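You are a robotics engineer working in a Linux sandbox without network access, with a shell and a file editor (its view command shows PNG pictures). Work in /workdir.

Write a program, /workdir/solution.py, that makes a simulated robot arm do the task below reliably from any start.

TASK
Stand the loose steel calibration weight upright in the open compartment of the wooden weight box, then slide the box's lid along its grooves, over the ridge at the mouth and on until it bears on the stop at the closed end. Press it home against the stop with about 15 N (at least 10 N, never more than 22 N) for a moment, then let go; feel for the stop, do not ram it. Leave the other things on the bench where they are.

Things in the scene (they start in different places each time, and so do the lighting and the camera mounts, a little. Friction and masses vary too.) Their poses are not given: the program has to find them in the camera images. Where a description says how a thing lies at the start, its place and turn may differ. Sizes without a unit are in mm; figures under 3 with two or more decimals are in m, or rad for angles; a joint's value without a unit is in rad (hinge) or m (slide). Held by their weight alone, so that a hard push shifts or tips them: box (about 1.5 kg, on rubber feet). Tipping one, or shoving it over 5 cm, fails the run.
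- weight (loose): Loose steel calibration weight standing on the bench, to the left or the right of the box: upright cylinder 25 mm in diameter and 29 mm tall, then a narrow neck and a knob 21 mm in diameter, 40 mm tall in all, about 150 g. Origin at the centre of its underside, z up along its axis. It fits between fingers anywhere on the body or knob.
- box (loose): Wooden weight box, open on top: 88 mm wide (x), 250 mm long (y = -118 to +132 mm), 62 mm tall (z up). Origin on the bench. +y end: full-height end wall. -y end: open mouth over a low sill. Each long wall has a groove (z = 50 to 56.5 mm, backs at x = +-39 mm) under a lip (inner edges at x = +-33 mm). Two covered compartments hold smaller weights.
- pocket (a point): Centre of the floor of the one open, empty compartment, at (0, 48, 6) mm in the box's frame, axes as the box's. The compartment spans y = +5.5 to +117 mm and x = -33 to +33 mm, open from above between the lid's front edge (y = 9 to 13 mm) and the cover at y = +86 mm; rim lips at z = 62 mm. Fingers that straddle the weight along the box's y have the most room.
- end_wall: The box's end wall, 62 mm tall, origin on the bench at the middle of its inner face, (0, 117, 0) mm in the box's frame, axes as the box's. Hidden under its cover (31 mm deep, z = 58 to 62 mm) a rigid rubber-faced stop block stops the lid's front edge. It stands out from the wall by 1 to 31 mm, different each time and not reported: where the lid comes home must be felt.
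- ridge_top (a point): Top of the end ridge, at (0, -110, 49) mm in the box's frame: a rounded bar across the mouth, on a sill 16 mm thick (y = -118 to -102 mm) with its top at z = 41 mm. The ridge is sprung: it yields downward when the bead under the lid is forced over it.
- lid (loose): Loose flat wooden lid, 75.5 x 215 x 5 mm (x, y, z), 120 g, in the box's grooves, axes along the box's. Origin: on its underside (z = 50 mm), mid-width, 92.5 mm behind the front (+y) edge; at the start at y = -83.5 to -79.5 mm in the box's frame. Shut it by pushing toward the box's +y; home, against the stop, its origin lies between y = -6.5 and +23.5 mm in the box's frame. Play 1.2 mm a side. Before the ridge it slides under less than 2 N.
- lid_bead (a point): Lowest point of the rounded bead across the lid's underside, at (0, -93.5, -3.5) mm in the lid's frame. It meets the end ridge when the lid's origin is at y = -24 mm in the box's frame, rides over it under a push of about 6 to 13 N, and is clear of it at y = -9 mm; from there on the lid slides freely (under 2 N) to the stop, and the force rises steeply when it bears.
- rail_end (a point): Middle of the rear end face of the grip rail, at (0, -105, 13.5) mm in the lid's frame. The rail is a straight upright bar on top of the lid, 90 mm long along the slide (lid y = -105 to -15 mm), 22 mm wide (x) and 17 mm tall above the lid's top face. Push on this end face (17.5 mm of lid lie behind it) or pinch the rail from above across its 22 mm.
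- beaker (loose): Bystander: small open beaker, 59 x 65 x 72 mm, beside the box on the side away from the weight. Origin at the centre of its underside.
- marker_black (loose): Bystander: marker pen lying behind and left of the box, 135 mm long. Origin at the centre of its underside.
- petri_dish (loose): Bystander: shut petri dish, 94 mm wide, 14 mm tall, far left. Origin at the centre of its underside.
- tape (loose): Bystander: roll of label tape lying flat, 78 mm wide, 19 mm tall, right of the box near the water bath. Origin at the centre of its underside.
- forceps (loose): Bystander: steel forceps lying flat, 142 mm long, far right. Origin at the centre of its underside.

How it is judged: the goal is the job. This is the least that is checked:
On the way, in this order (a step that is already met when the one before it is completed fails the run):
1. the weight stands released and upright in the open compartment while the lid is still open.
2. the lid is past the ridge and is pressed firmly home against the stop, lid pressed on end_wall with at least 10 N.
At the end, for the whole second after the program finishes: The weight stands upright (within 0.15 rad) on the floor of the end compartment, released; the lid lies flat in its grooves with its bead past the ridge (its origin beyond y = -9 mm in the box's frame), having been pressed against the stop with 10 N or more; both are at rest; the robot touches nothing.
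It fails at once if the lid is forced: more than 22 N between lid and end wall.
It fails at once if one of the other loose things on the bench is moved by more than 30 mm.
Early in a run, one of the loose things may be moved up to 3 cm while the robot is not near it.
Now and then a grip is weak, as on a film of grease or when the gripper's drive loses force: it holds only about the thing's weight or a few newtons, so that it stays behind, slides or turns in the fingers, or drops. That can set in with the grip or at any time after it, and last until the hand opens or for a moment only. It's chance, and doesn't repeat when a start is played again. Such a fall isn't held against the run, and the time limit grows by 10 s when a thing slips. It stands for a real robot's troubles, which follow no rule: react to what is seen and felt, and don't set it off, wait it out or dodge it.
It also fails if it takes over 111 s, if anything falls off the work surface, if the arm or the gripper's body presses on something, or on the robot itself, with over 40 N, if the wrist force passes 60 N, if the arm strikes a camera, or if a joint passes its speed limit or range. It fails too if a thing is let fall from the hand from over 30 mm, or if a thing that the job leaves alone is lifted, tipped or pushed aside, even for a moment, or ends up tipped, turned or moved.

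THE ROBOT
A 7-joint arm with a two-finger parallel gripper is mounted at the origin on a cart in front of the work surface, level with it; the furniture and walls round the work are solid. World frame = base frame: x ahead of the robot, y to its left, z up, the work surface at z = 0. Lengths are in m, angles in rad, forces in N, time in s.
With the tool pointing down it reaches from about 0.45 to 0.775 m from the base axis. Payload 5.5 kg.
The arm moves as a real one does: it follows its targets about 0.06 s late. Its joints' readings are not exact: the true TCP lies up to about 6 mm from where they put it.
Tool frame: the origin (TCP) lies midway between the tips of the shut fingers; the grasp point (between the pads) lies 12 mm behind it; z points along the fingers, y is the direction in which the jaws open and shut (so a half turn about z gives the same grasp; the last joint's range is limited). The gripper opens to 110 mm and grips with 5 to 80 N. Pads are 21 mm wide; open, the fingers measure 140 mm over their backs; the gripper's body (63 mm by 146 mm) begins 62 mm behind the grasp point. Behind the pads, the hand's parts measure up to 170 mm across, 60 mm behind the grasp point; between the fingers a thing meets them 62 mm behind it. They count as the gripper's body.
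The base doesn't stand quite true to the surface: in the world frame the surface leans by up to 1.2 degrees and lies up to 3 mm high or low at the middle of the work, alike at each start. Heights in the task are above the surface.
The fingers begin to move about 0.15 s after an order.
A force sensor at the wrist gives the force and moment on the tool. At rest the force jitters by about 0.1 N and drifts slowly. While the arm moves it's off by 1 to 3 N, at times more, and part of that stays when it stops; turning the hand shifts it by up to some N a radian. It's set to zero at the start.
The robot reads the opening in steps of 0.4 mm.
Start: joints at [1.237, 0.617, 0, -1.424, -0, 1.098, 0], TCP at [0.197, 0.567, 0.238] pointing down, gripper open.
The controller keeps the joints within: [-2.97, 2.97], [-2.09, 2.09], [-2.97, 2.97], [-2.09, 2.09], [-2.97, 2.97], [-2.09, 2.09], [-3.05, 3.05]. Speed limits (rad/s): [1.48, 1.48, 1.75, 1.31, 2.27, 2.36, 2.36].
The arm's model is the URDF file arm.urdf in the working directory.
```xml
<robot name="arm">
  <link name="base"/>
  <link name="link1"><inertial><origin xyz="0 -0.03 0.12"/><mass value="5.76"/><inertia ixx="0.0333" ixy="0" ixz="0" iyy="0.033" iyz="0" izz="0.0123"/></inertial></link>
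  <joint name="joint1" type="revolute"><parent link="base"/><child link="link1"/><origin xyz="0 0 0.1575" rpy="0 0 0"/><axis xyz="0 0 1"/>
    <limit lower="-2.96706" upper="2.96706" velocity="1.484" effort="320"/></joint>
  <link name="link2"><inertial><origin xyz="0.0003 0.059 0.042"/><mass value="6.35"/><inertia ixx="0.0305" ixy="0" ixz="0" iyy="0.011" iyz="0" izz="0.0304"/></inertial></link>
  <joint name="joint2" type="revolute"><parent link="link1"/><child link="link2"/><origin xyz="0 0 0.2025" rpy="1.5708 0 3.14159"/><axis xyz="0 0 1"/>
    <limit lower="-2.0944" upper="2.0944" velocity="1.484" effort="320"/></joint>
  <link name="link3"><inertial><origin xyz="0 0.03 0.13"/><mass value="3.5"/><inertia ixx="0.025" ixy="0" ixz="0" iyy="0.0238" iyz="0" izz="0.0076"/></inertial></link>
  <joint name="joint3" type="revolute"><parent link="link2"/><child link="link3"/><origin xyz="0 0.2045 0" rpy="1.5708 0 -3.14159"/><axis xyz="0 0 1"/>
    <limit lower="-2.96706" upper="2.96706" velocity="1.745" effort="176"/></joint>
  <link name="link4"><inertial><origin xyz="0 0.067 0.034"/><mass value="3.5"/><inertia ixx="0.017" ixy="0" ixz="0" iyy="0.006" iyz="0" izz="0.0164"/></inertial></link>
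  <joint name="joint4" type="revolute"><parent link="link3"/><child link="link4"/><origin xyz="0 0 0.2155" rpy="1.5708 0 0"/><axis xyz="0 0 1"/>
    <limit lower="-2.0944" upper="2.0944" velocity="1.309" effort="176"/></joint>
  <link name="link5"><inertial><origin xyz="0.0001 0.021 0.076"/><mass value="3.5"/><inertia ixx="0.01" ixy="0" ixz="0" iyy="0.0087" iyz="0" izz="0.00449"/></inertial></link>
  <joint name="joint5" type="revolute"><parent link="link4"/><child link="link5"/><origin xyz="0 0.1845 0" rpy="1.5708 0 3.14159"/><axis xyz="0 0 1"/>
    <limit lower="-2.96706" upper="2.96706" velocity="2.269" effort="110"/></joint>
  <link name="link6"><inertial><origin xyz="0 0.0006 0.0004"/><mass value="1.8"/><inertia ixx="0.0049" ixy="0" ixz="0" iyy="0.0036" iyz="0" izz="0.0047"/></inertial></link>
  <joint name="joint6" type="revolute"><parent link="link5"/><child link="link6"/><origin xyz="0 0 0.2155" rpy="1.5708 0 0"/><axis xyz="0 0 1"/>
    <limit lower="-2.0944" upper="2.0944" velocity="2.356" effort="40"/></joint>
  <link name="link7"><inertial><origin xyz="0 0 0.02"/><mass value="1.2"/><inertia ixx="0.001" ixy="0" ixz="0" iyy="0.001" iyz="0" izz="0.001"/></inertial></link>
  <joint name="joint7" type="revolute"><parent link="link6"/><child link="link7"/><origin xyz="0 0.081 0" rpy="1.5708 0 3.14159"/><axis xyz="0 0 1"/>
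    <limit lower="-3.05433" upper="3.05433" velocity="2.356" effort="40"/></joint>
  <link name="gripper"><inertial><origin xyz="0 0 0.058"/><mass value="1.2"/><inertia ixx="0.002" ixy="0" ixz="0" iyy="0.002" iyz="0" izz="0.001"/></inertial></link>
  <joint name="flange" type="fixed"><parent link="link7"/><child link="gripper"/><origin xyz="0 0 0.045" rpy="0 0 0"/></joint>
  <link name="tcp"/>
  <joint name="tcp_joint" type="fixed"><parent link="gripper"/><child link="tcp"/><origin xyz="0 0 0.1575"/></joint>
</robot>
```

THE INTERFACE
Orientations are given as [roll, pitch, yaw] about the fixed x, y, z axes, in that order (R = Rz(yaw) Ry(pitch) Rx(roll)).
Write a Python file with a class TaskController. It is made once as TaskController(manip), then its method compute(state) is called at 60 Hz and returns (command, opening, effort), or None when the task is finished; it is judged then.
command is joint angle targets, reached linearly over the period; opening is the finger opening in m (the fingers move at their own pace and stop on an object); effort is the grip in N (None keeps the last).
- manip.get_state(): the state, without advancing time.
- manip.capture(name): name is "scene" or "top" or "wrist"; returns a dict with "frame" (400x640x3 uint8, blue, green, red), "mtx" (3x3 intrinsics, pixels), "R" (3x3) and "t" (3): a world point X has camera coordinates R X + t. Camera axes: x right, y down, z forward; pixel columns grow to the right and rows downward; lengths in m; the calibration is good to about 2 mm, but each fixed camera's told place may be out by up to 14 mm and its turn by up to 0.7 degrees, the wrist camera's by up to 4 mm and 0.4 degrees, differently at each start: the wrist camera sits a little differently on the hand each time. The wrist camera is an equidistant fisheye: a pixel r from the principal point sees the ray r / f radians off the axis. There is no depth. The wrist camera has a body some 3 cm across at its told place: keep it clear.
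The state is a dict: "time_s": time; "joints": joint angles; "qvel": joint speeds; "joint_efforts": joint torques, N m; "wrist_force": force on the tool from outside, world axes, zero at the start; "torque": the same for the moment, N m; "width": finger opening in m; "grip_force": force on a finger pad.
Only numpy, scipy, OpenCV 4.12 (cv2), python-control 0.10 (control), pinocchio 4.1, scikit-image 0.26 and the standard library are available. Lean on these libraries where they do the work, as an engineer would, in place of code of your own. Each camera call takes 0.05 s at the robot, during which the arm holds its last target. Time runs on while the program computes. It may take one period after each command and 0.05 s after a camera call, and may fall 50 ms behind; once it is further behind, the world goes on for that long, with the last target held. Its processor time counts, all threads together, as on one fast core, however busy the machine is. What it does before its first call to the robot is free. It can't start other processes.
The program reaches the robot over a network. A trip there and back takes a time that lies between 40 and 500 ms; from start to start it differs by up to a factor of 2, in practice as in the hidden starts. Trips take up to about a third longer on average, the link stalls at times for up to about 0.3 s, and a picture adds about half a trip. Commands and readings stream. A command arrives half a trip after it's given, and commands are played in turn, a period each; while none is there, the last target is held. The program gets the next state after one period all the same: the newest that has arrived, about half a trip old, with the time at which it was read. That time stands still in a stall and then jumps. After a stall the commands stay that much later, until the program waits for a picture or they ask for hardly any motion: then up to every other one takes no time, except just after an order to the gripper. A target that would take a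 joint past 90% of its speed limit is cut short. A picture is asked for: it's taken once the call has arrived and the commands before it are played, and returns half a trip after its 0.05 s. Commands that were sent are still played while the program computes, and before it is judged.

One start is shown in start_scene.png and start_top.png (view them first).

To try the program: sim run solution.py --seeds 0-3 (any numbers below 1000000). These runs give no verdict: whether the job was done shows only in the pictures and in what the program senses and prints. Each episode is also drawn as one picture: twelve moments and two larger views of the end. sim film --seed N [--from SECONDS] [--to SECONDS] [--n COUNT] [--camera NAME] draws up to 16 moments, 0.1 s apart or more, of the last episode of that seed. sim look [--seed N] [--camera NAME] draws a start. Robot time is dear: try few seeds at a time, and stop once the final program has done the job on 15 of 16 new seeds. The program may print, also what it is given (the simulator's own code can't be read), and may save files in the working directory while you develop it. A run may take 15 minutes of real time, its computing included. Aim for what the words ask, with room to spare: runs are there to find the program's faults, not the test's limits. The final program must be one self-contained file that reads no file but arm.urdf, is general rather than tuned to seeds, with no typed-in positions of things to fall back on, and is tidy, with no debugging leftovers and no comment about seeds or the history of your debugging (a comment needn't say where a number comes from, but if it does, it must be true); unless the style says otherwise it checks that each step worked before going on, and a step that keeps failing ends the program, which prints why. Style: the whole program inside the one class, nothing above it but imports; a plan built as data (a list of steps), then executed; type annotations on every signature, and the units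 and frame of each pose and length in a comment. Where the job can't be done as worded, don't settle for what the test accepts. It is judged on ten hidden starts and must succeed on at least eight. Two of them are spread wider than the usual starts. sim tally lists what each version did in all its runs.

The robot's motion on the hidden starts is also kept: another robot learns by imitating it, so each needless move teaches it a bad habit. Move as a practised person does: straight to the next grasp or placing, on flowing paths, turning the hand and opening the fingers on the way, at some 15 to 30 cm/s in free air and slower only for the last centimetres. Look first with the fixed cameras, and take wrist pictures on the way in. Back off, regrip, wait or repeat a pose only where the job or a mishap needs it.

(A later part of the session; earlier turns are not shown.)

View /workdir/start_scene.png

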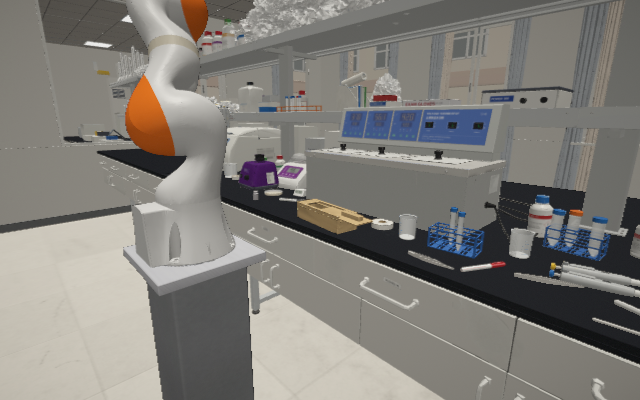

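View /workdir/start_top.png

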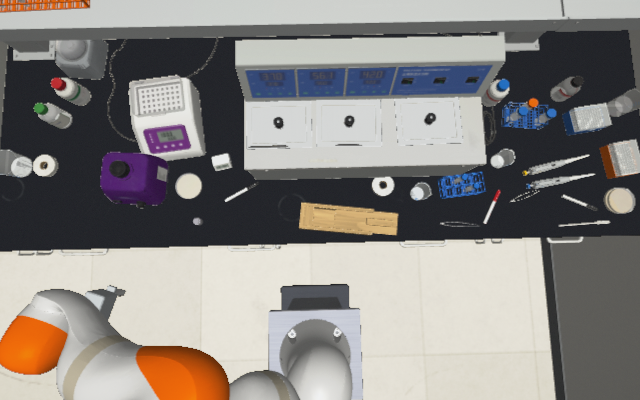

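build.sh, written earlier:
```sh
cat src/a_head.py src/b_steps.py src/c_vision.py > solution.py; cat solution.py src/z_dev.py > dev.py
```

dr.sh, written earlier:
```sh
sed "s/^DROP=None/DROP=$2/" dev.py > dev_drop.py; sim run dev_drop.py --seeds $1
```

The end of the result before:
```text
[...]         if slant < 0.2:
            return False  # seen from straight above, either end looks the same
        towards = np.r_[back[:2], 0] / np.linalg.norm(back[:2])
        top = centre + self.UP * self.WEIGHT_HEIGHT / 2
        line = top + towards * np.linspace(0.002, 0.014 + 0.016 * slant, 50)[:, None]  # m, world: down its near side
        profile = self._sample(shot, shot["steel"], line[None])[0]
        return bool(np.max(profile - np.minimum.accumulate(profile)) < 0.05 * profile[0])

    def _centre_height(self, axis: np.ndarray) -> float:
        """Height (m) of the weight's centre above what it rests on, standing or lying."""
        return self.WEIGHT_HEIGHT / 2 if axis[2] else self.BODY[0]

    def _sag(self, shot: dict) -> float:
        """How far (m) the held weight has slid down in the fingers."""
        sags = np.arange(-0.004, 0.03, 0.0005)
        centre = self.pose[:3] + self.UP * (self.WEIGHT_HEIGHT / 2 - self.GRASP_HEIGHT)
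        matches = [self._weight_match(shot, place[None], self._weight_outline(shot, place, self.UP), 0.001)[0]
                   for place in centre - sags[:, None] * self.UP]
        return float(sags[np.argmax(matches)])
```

```bash
cd /workdir && sim run solution.py --seeds 1004-1007
```

```text
seed 1004: ran (22.24 s, 0.43 s of it while the program computed)
  peaks (forces smoothed over 0.04 s; joint_speed as a share of its limit): {'wrist_N': 14.1, 'joint_speed': 0.72}
  printed:
    The weight stands in the compartment.
    The lid is home at y = 17 mm in the box's frame, pressed with 14.3 N.
seed 1005: ran (25.99 s, 1.18 s of it while the program computed)
  peaks (forces smoothed over 0.04 s; joint_speed as a share of its limit): {'wrist_N': 14.44, 'joint_speed': 0.72}
  printed:
    Could not grasp the weight: the fingers did not close firmly on its body.
    The weight stands in the compartment.
    The lid is home at y = 3 mm in the box's frame, pressed with 14.6 N.
seed 1006: ran (22.41 s, 0.44 s of it while the program computed)
  peaks (forces smoothed over 0.04 s; joint_speed as a share of its limit): {'wrist_N': 14.06, 'joint_speed': 0.73}
  printed:
    The weight stands in the compartment.
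    The lid is home at y = 4 mm in the box's frame, pressed with 14.2 N.
seed 1007: ran (23.31 s, 0.4 s of it while the program computed)
  peaks (forces smoothed over 0.04 s; joint_speed as a share of its limit): {'wrist_N': 14.63, 'joint_speed': 0.73}
  printed:
    The weight stands in the compartment.
    The lid is home at y = 13 mm in the box's frame, pressed with 14.2 N.
seed 1004 drawn, picture: /workdir/pics/film_34_1004.png
seed 1005 drawn, picture: /workdir/pics/film_34_1005.png
seed 1006 drawn, picture: /workdir/pics/film_34_1006.png
seed 1007 drawn, picture: /workdir/pics/film_34_1007.png
4 run
```

View /workdir/pics/film_34_1005.png

```bash
cd /workdir && sim film --seed 1005 --from 1.5 --to 10 --n 16 --camera wrist
```

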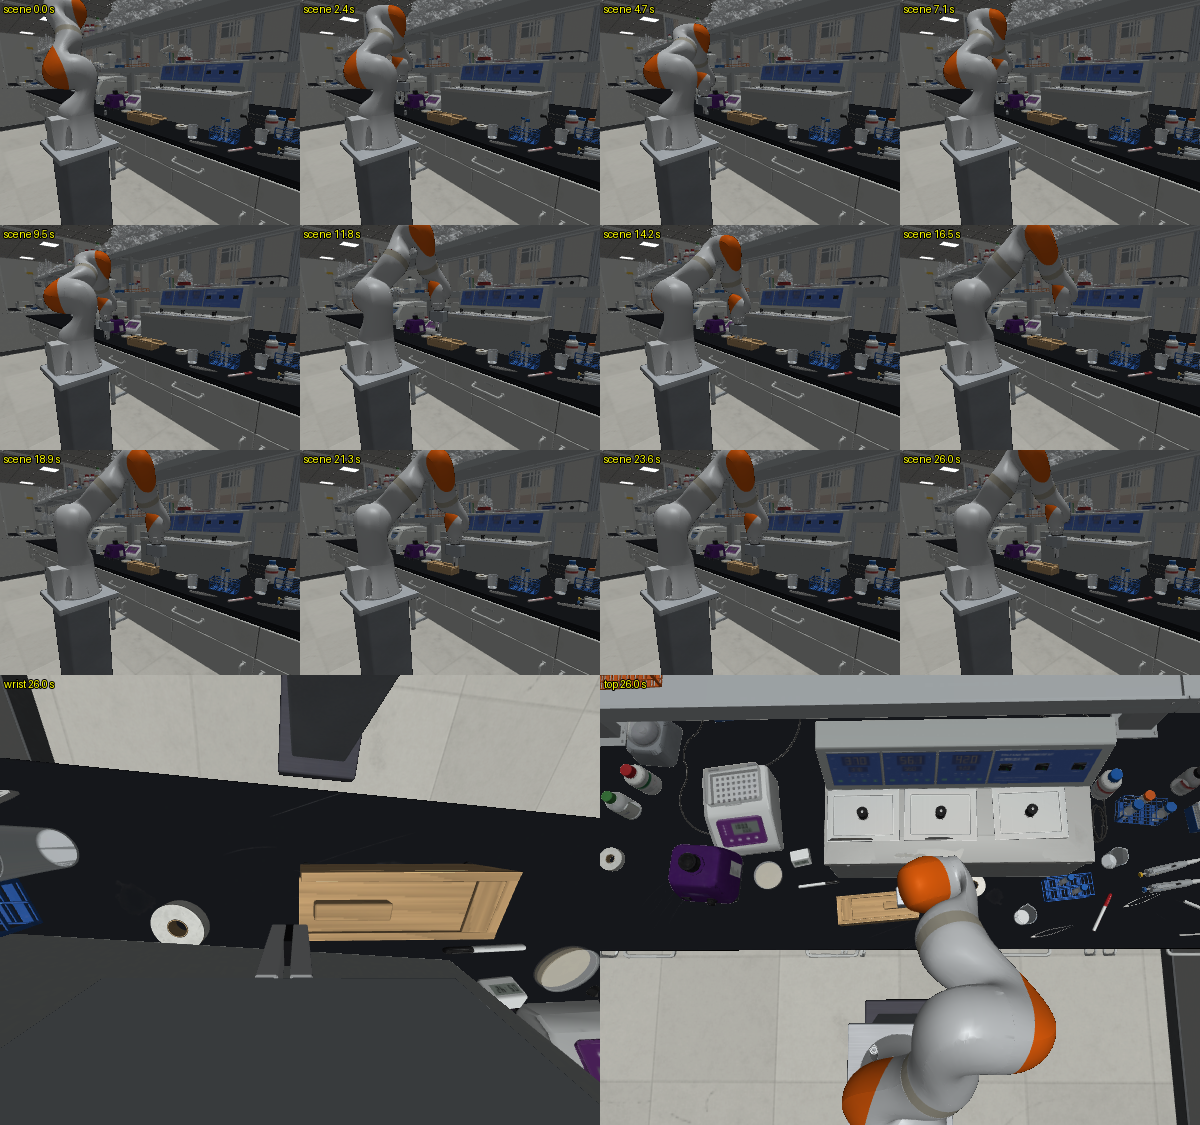

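```text
picture: /workdir/pics/part_5_1005.png
```

View /workdir/pics/part_5_1005.png

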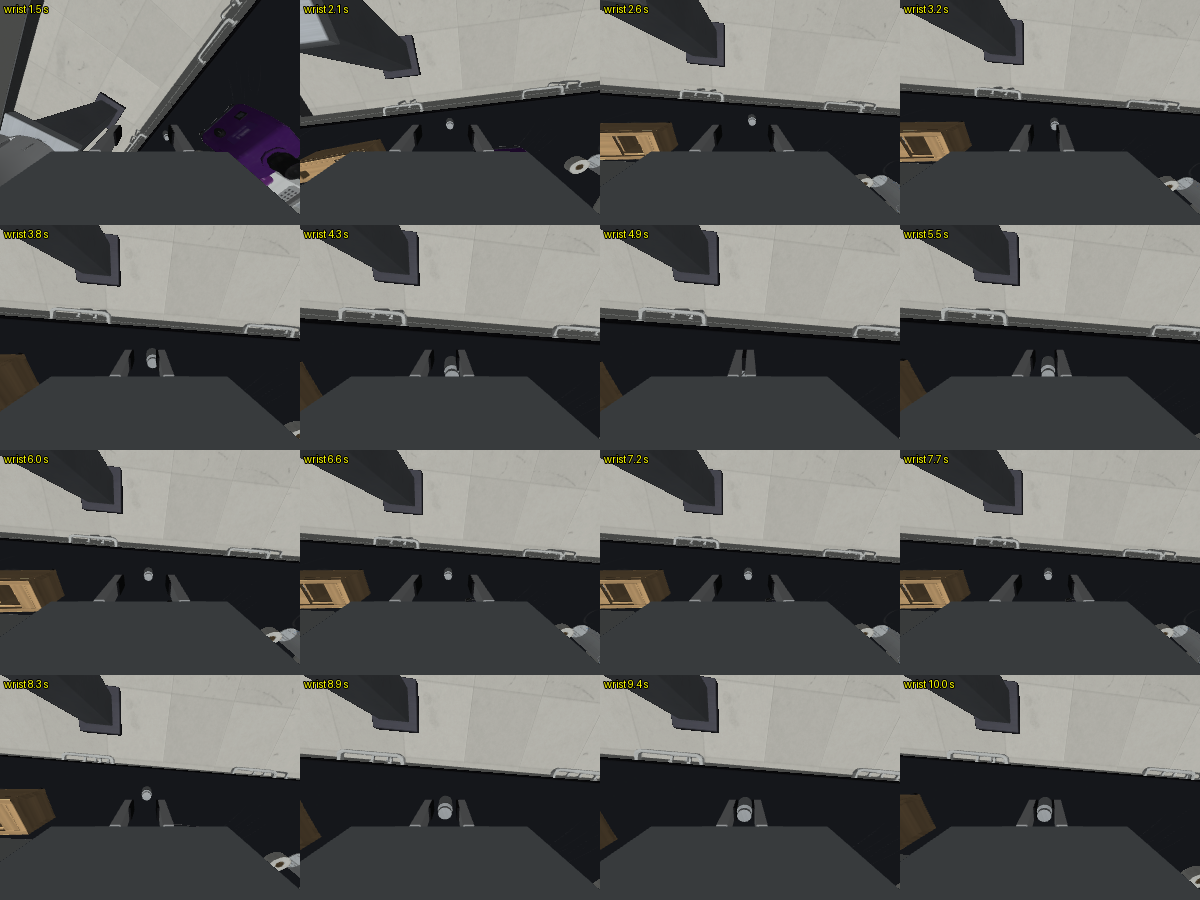

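```bash
cd /workdir && sim film --seed 1005 --from 2.0 --to 3.5 --n 16 --camera wrist; cat src/z_dev.py | head -120
```

```text
picture: /workdir/pics/part_6_1005.png


import pickle, os, time, glob
_Base = TaskController
DROP=None
np.set_printoptions(suppress=True)
class TaskController(_Base):
    def __init__(s, m):
        super().__init__(m); s.L=[]; s.P=[]; s.cur=''
        def wrap(n,a):
            def g():
                s.cur=n; t=s.state['time_s']; r=yield from a(); s.T.append(f"{n.split()[0]} {s.state['time_s']-t:.1f}"); return r
            return g
        s.T=[]; s.plan=[(n,wrap(n,a),c,b) for n,a,c,b in s.plan]
    def _shoot(s,c):
        r=super()._shoot(c); s.P.append({**{k:v for k,v in r.items() if k!='steel'},'st':dict(s.state),'q':s.q.copy(),'pose':s.pose.copy(),'step':s.cur,'box':s.box.copy(),'lid':s.lid_y,'holding':s.holding})
        if DROP and hasattr(s,'fn'): pickle.dump((s.P,[]),open(s.fn,'wb'))
        return r
    def _fit_box(s,shot,*a,**k):
        r=super()._fit_box(shot,*a,**k); print(' box',r,(s.box[:3,3]*1e3).round(1),pin.rpy.matrixToRpy(s.box[:3,:3]).round(3),round(s.lid_y*1e3,1)); return r
    def _fit_weight(s,*a):
        r=super()._fit_weight(*a); s.fits.append((round(float(r[0]),2),'U' if a[-1][2] else round(float(np.degrees(np.arctan2(a[-1][1],a[-1][0]))))));return r
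    def _spot_weight(s,*a):
        s.fits=[];t=time.process_time();r=super()._spot_weight(*a);print(' wt',r,s.fits,(s.foot*1e3).round(1),(s._in_box(s.foot)*1e3).round(1),round(time.process_time()-t,2));return r
    def _is_upside_down(s,*a):
        r=super()._is_upside_down(*a); print('  upside',r); return r
    def _sight_weight(s):
        r=yield from super()._sight_weight()
        if DROP and DROP[0]=='flip' and not s.dropped: s.dropped=True; s.axis=-s.UP
        return r
    def _calibrate_wrist(s,a):
        r=super()._calibrate_wrist(a); print(' cal',(r*1e3).round(1)); return r
    def _sag(s,a):
        r=super()._sag(a); print(' sag',round(r*1e3,1),'yaw,lean',s.pose[3:].round(2)); return r
    def _rep(s,n,d,nm):
        F=np.array([(s.rest_force-l['st']['wrist_force'])@d for l in s.L[n:]]); p=s._in_box(s._tool(s.state['joints'])[:3,3])
        print(' ',nm,'max',F.max().round(1),'end',F[-1].round(1),'t>10',round((F>10).sum()/60,2),'at',(p*1e3).round(1),'lag',((s._in_box(s.pose[:3])-p)*1e3).round(2))
    def _set_down(s,*a):
        n=len(s.L); r=yield from super()._set_down(*a); s._rep(n,-s.UP,'down'); return r
    def _slide_lid(s):
        n=len(s.L); r=yield from super()._slide_lid(); return r
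    def _press_lid(s):
        n=len(s.L); r=yield from super()._press_lid(); print('  ridge',round(max((s.rest_force-l['st']['wrist_force'])@s.box[:3,1] for l in s.L[n-50:n+15]),1),end=''); s._rep(n+15,s.box[:3,1],'press'); return r
    def compute(s, st):
        try: r=super().compute(st)
        except Exception:
            import traceback; traceback.print_exc(); print(traceback.format_exc()); r=None
        if r is not None and DROP:
            k=len(s.L)-next((i for i,l in enumerate(s.L) if l['step'].startswith(DROP[0])),len(s.L)+99)
            if DROP[1]<=k<DROP[1]+DROP[2]: r=(r[0],0.029,r[2])
        s.L.append(dict(st=dict(st),pose=s.pose.copy(),q=s.q.copy(),op=s.opening,step=s.cur,box=s.box,rest=s.rest_force))
        if len(s.L)==1: 
            for k in range(999):
                try: s.fn=f"d/r{k:03d}.pkl"; open(s.fn,'xb').close(); print(s.fn); break
                except FileExistsError: pass
        if r is None or st['wrist_force']@st['wrist_force']>18**2 and len(s.L)%20==0: pickle.dump((s.P,s.L),open(s.fn,'wb'))
        if r is None: print(', '.join(s.T))
        return r
```

View /workdir/pics/part_6_1005.png

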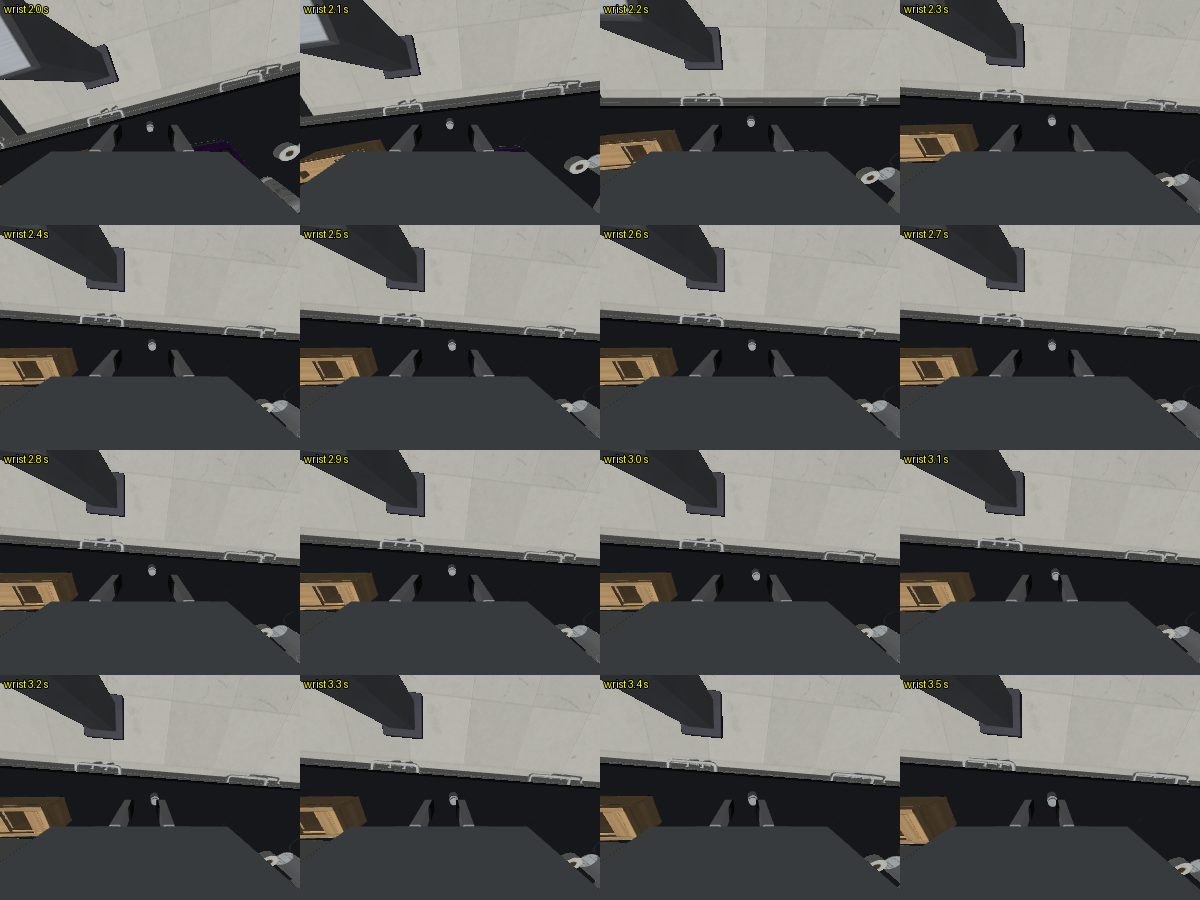

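```bash
cd /workdir && cat kt.py; echo ------; cat rn.py; echo ------; cat ks.py | head -70; ls d | wc -l; cat dr.sh build.sh
```

View /workdir/pics/film_34_1004.png

View /workdir/pics/film_34_1006.png

View /workdir/pics/film_34_1007.png

```text
# offline kinematic dry run over the start pictures: joint ranges, speeds, reach errors, postures
import sys,glob,pickle,importlib,time
from kin import *
import solution
np.set_printoptions(precision=2,suppress=True,linewidth=170)
d=pickle.load(open('d/p0.pkl','rb'))
class Mp:
    def get_state(s):return dict(d['st'])
    def capture(s,n):return s.c
rows=[];SP=[]
for f in sorted(glob.glob('L/top_*.png'),key=lambda s:int(s[6:-4])):
    seed=int(f[6:-4]);m=Mp();m.c=dict(d['top']);m.c['frame']=cv2.imread(f);m.c['t']=m.c['t']-m.c['R']@[float(sys.argv[1]),0,0]
    c=solution.TaskController(m);Q=[c.q];E=[0];T=[]
    def run(g):
        n=len(Q)
        for _ in g:Q.append(c.q);E.append(np.linalg.norm(fk(c.q)[:3,3]-c.pose[:3]))
        T.append((len(Q)-n)/60)
    run(c._survey());w=c.foot;c.axis=c.UP;c.gaps['neighbours']=c.gaps['things'];c.side=np.sign(c._in_box(w)[1]);hid=c._lid_hides_weight()
    if hid:c.lid_y=-.027
    t=time.time();g,gc=c._grasp_pose(w);t=time.time()-t;p=g+[-.015,0,.116,0,0];run(c._move((p,c.FAST)));run(c._move((g,c.NEAR)));c.lid_y=c.LID_OPEN
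    fing=c._footprint(g,.0105,.034,0);gap=lambda k,P:1e3*solution.ndimage.map_coordinates(c.gaps[k],((P-c.cells[0,0])/c.CELL).T,order=1,mode='nearest').min()
    G=[gap('things',fing),c._box_gap(fing).min()*1e3,gap('apparatus',c._footprint(g,.032,.073,.074)),gap('apparatus',c._footprint(g,.065,.065,.215,oval=True))]
    st=c._stand_pose();run(c._move(*c._rise(.112),(c._raised(st,.1),c.FAST)));run(c._move((st,c.NEAR)));run(c._move(*c._legs_to_rail(),(c._push_pose(.025),.09)));pp=c._push_pose(-.095)
    G.append(gap('apparatus',c._footprint(pp,.032,.073,.074)))
    Q=np.array(Q);v=(np.abs(np.diff(Q,axis=0))*60/M.velocityLimit).max()
    r=[seed,c.turn>0,hid,g[3]-c.turn-c._box_yaw(),g[4],st[4]-g[4],pp[4],v,max(E)*1e3,np.abs(Q[:,2]).max(),np.abs(Q[:,3]).max(),Q[:,5].min(),np.abs(Q[:,6]).max(),T[1],T[3],*G,gc];rows.append(r)
    Q=list(Q);t=time.time();run(c._move((c._raised(st,.1),c.FAST)));sp=c._clear_spot();t=time.time()-t
    if sp is None:print(seed,'nospot')
    else:
        n=len(Q);Q=list(Q)
        try:
            run(c._move((c._raised(sp,.11),c.FAST),(sp,c.NEAR),(sp+[0,0,.02,0,.785],c.NEAR),(sp+[0,0,.02,0,-.785],c.NEAR),(c._raised(sp,.11),c.FAST),(c._raised(st,.1),c.FAST)))
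            Z=np.array(Q[n:]);SP.append([*sp[:2],sp[3],(np.abs(np.diff(Z,axis=0))*60/M.velocityLimit).max(),np.abs(Z[:,5]).min(),np.abs(Z[:,4]).max(),np.abs(Z[:,6]).max(),T[-1],np.abs(c.q-Q[n]).max()])
        except RuntimeError as e:print(seed,e,sp,c.turn)
    if hid or gc>15 or abs(r[5])>.01 or v>.85 or r[8]>.1 or min(G)<4 or r[11]<.2:print(np.array(r))
print('seed turn hid yaw lean dlean pushlean v err q3 q4 q6min q7 Tlook Tcarry things box body wrist pushbody',t);print(np.percentile(np.array(rows,float),[0,10,50,90,100],axis=0))

print(np.percentile(SP,[0,10,50,90,100],axis=0))------
import sys,pickle,glob,time,solution,itertools
from kin import *
d=pickle.load(open('d/p0.pkl','rb'))
class Mp:
    def get_state(s):return dict(d['st'])
ims=[]
for f in [0,1,2,3,4,5,6,8,9,10,11,14,18,21,22,23]:
    c=solution.TaskController(Mp());P,L=pickle.load(open(f'd/r{f:03d}.pkl','rb'));t=P[0];t['steel']=c._steel(t['frame']);c._find_box(t);e=c._map_bench(t)[0];p=P[1]
    p['steel']=c._steel(p['frame']);c.q,c.state,c.pose=p['q'],p['st'],p['pose'];c.turn=2*np.pi*(p['pose'][3]>3);h=c._grasp_pose(e)[0]
    if c._box_gap(e[:2])<.09:c._fit_box(p)
    c._spot_weight(p,[e+.07*np.array([x,y,0]) for x,y in itertools.product((-.5,.5),repeat=2)],False);t0=time.time();c._map_neighbours(p);t0=time.time()-t0;c._learn_from_first_sighting(e)
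    g,cost=c._grasp_pose(c.foot);im=c._plan_view(p,c.foot[2]+.006);im[c.gaps['neighbours']<0,2]=255
    i,j=((c.foot[:2]-c.cells[0,0])/c.CELL).astype(int);im=cv2.resize(np.pad(im,((40,40),(40,40),(0,0)))[i:i+80,j:j+80],None,fx=5,fy=5,interpolation=0)
    for q in c._footprint(g,.0105,.034,0):cv2.circle(im,tuple((((q-c.cells[0,0])/c.CELL-[i-40,j-40]+.5)*5)[::-1].astype(int)),2,(0,255,0),-1)
    ims.append(cv2.putText(im,f'{f} c{cost:.1f} {h[3]:.2f}>{g[3]:.2f} {t0:.3f} r{pin.rpy.matrixToRpy(c.box[:3,:3])[0]:.3f}',(5,15),0,.55,(0,255,255),1))
cv2.imwrite('m.png',np.vstack([np.hstack(ims[i:i+4]) for i in range(0,16,4)]))
------
# synthetic wide layouts: kinematic stress test
import pickle,solution,collections
from kin import *
np.set_printoptions(precision=2,suppress=True,linewidth=170)
d=pickle.load(open('d/p0.pkl','rb'));rng=np.random.default_rng(0)
class Mp:
    def get_state(s):return dict(d['st'])
    def capture(s,n):return d['top']
c0=solution.TaskController(Mp());list(c0._survey());R=[]
for k in range(250):
    c=solution.TaskController(Mp());c.gaps=dict(c0.gaps,things=c0.gaps['things']*0+1)
    b=rng.uniform([.42,-.16,-.45],[.54,.22,.45]);c.box=pin.SE3(pin.rpy.rpyToMatrix(0,0,b[2]),np.r_[b[:2],0]).homogeneous
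    w=np.r_[rng.uniform(.38,.56),rng.choice([-1,1])*rng.uniform(.2,.48),0]
    C=np.vstack(c._box_solids(c.box,c.lid_y))
    if c._box_gap(w[:2])<.04 or C[:,0].max()>.6 or C[:8,0].min()<.37 or (w[0]>.5 and w[1]<-.42):continue
    S=np.array([w,c._pocket(),c._on_box(0,-.2,0)]);a,l=(np.sum(c._overturn(S,t+b[2])**2) for t in(2*np.pi,0));c.turn=2*np.pi*(a<l+.06)
    Q=[c.q];E=[0]
    def run(g):
        for _ in g:Q.append(c.q);E.append(np.linalg.norm(pin.log3(fk(c.q)[:3,:3]@rot(*c.pose[3:]).T)))
    try:
        g,gc=c._grasp_pose(w);run(c._move((g+[-.015,0,.116,0,0],.28)));run(c._move((g,.14)));st=c._stand_pose()
        run(c._move(*c._rise(.112),(c._raised(st,.1),.28)));run(c._move((st,.14)));e1=E[-1];run(c._move(*c._legs_to_rail(),(c._push_pose(.025),.09)))
    except RuntimeError as e:print(b,w,e);continue
    Q=np.array(Q);r=[*b,*w[:2],gc,st[4]-g[4],e1,max(E),(np.abs(np.diff(Q,axis=0))*60/M.velocityLimit).max(),np.abs(Q[:,2]).max(),np.linalg.norm(c.pose[:3]-c._push_pose(.025)[:3])*1e3];R.append(r)
    if max(E)>.02 or gc>30 or abs(r[6])>.16:print(np.array(r))
print(len(R));print(np.percentile(R,[0,50,95,100],axis=0))
27
sed "s/^DROP=None/DROP=$2/" dev.py > dev_drop.py; sim run dev_drop.py --seeds $1
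cat src/a_head.py src/b_steps.py src/c_vision.py > solution.py; cat solution.py src/z_dev.py > dev.py
```

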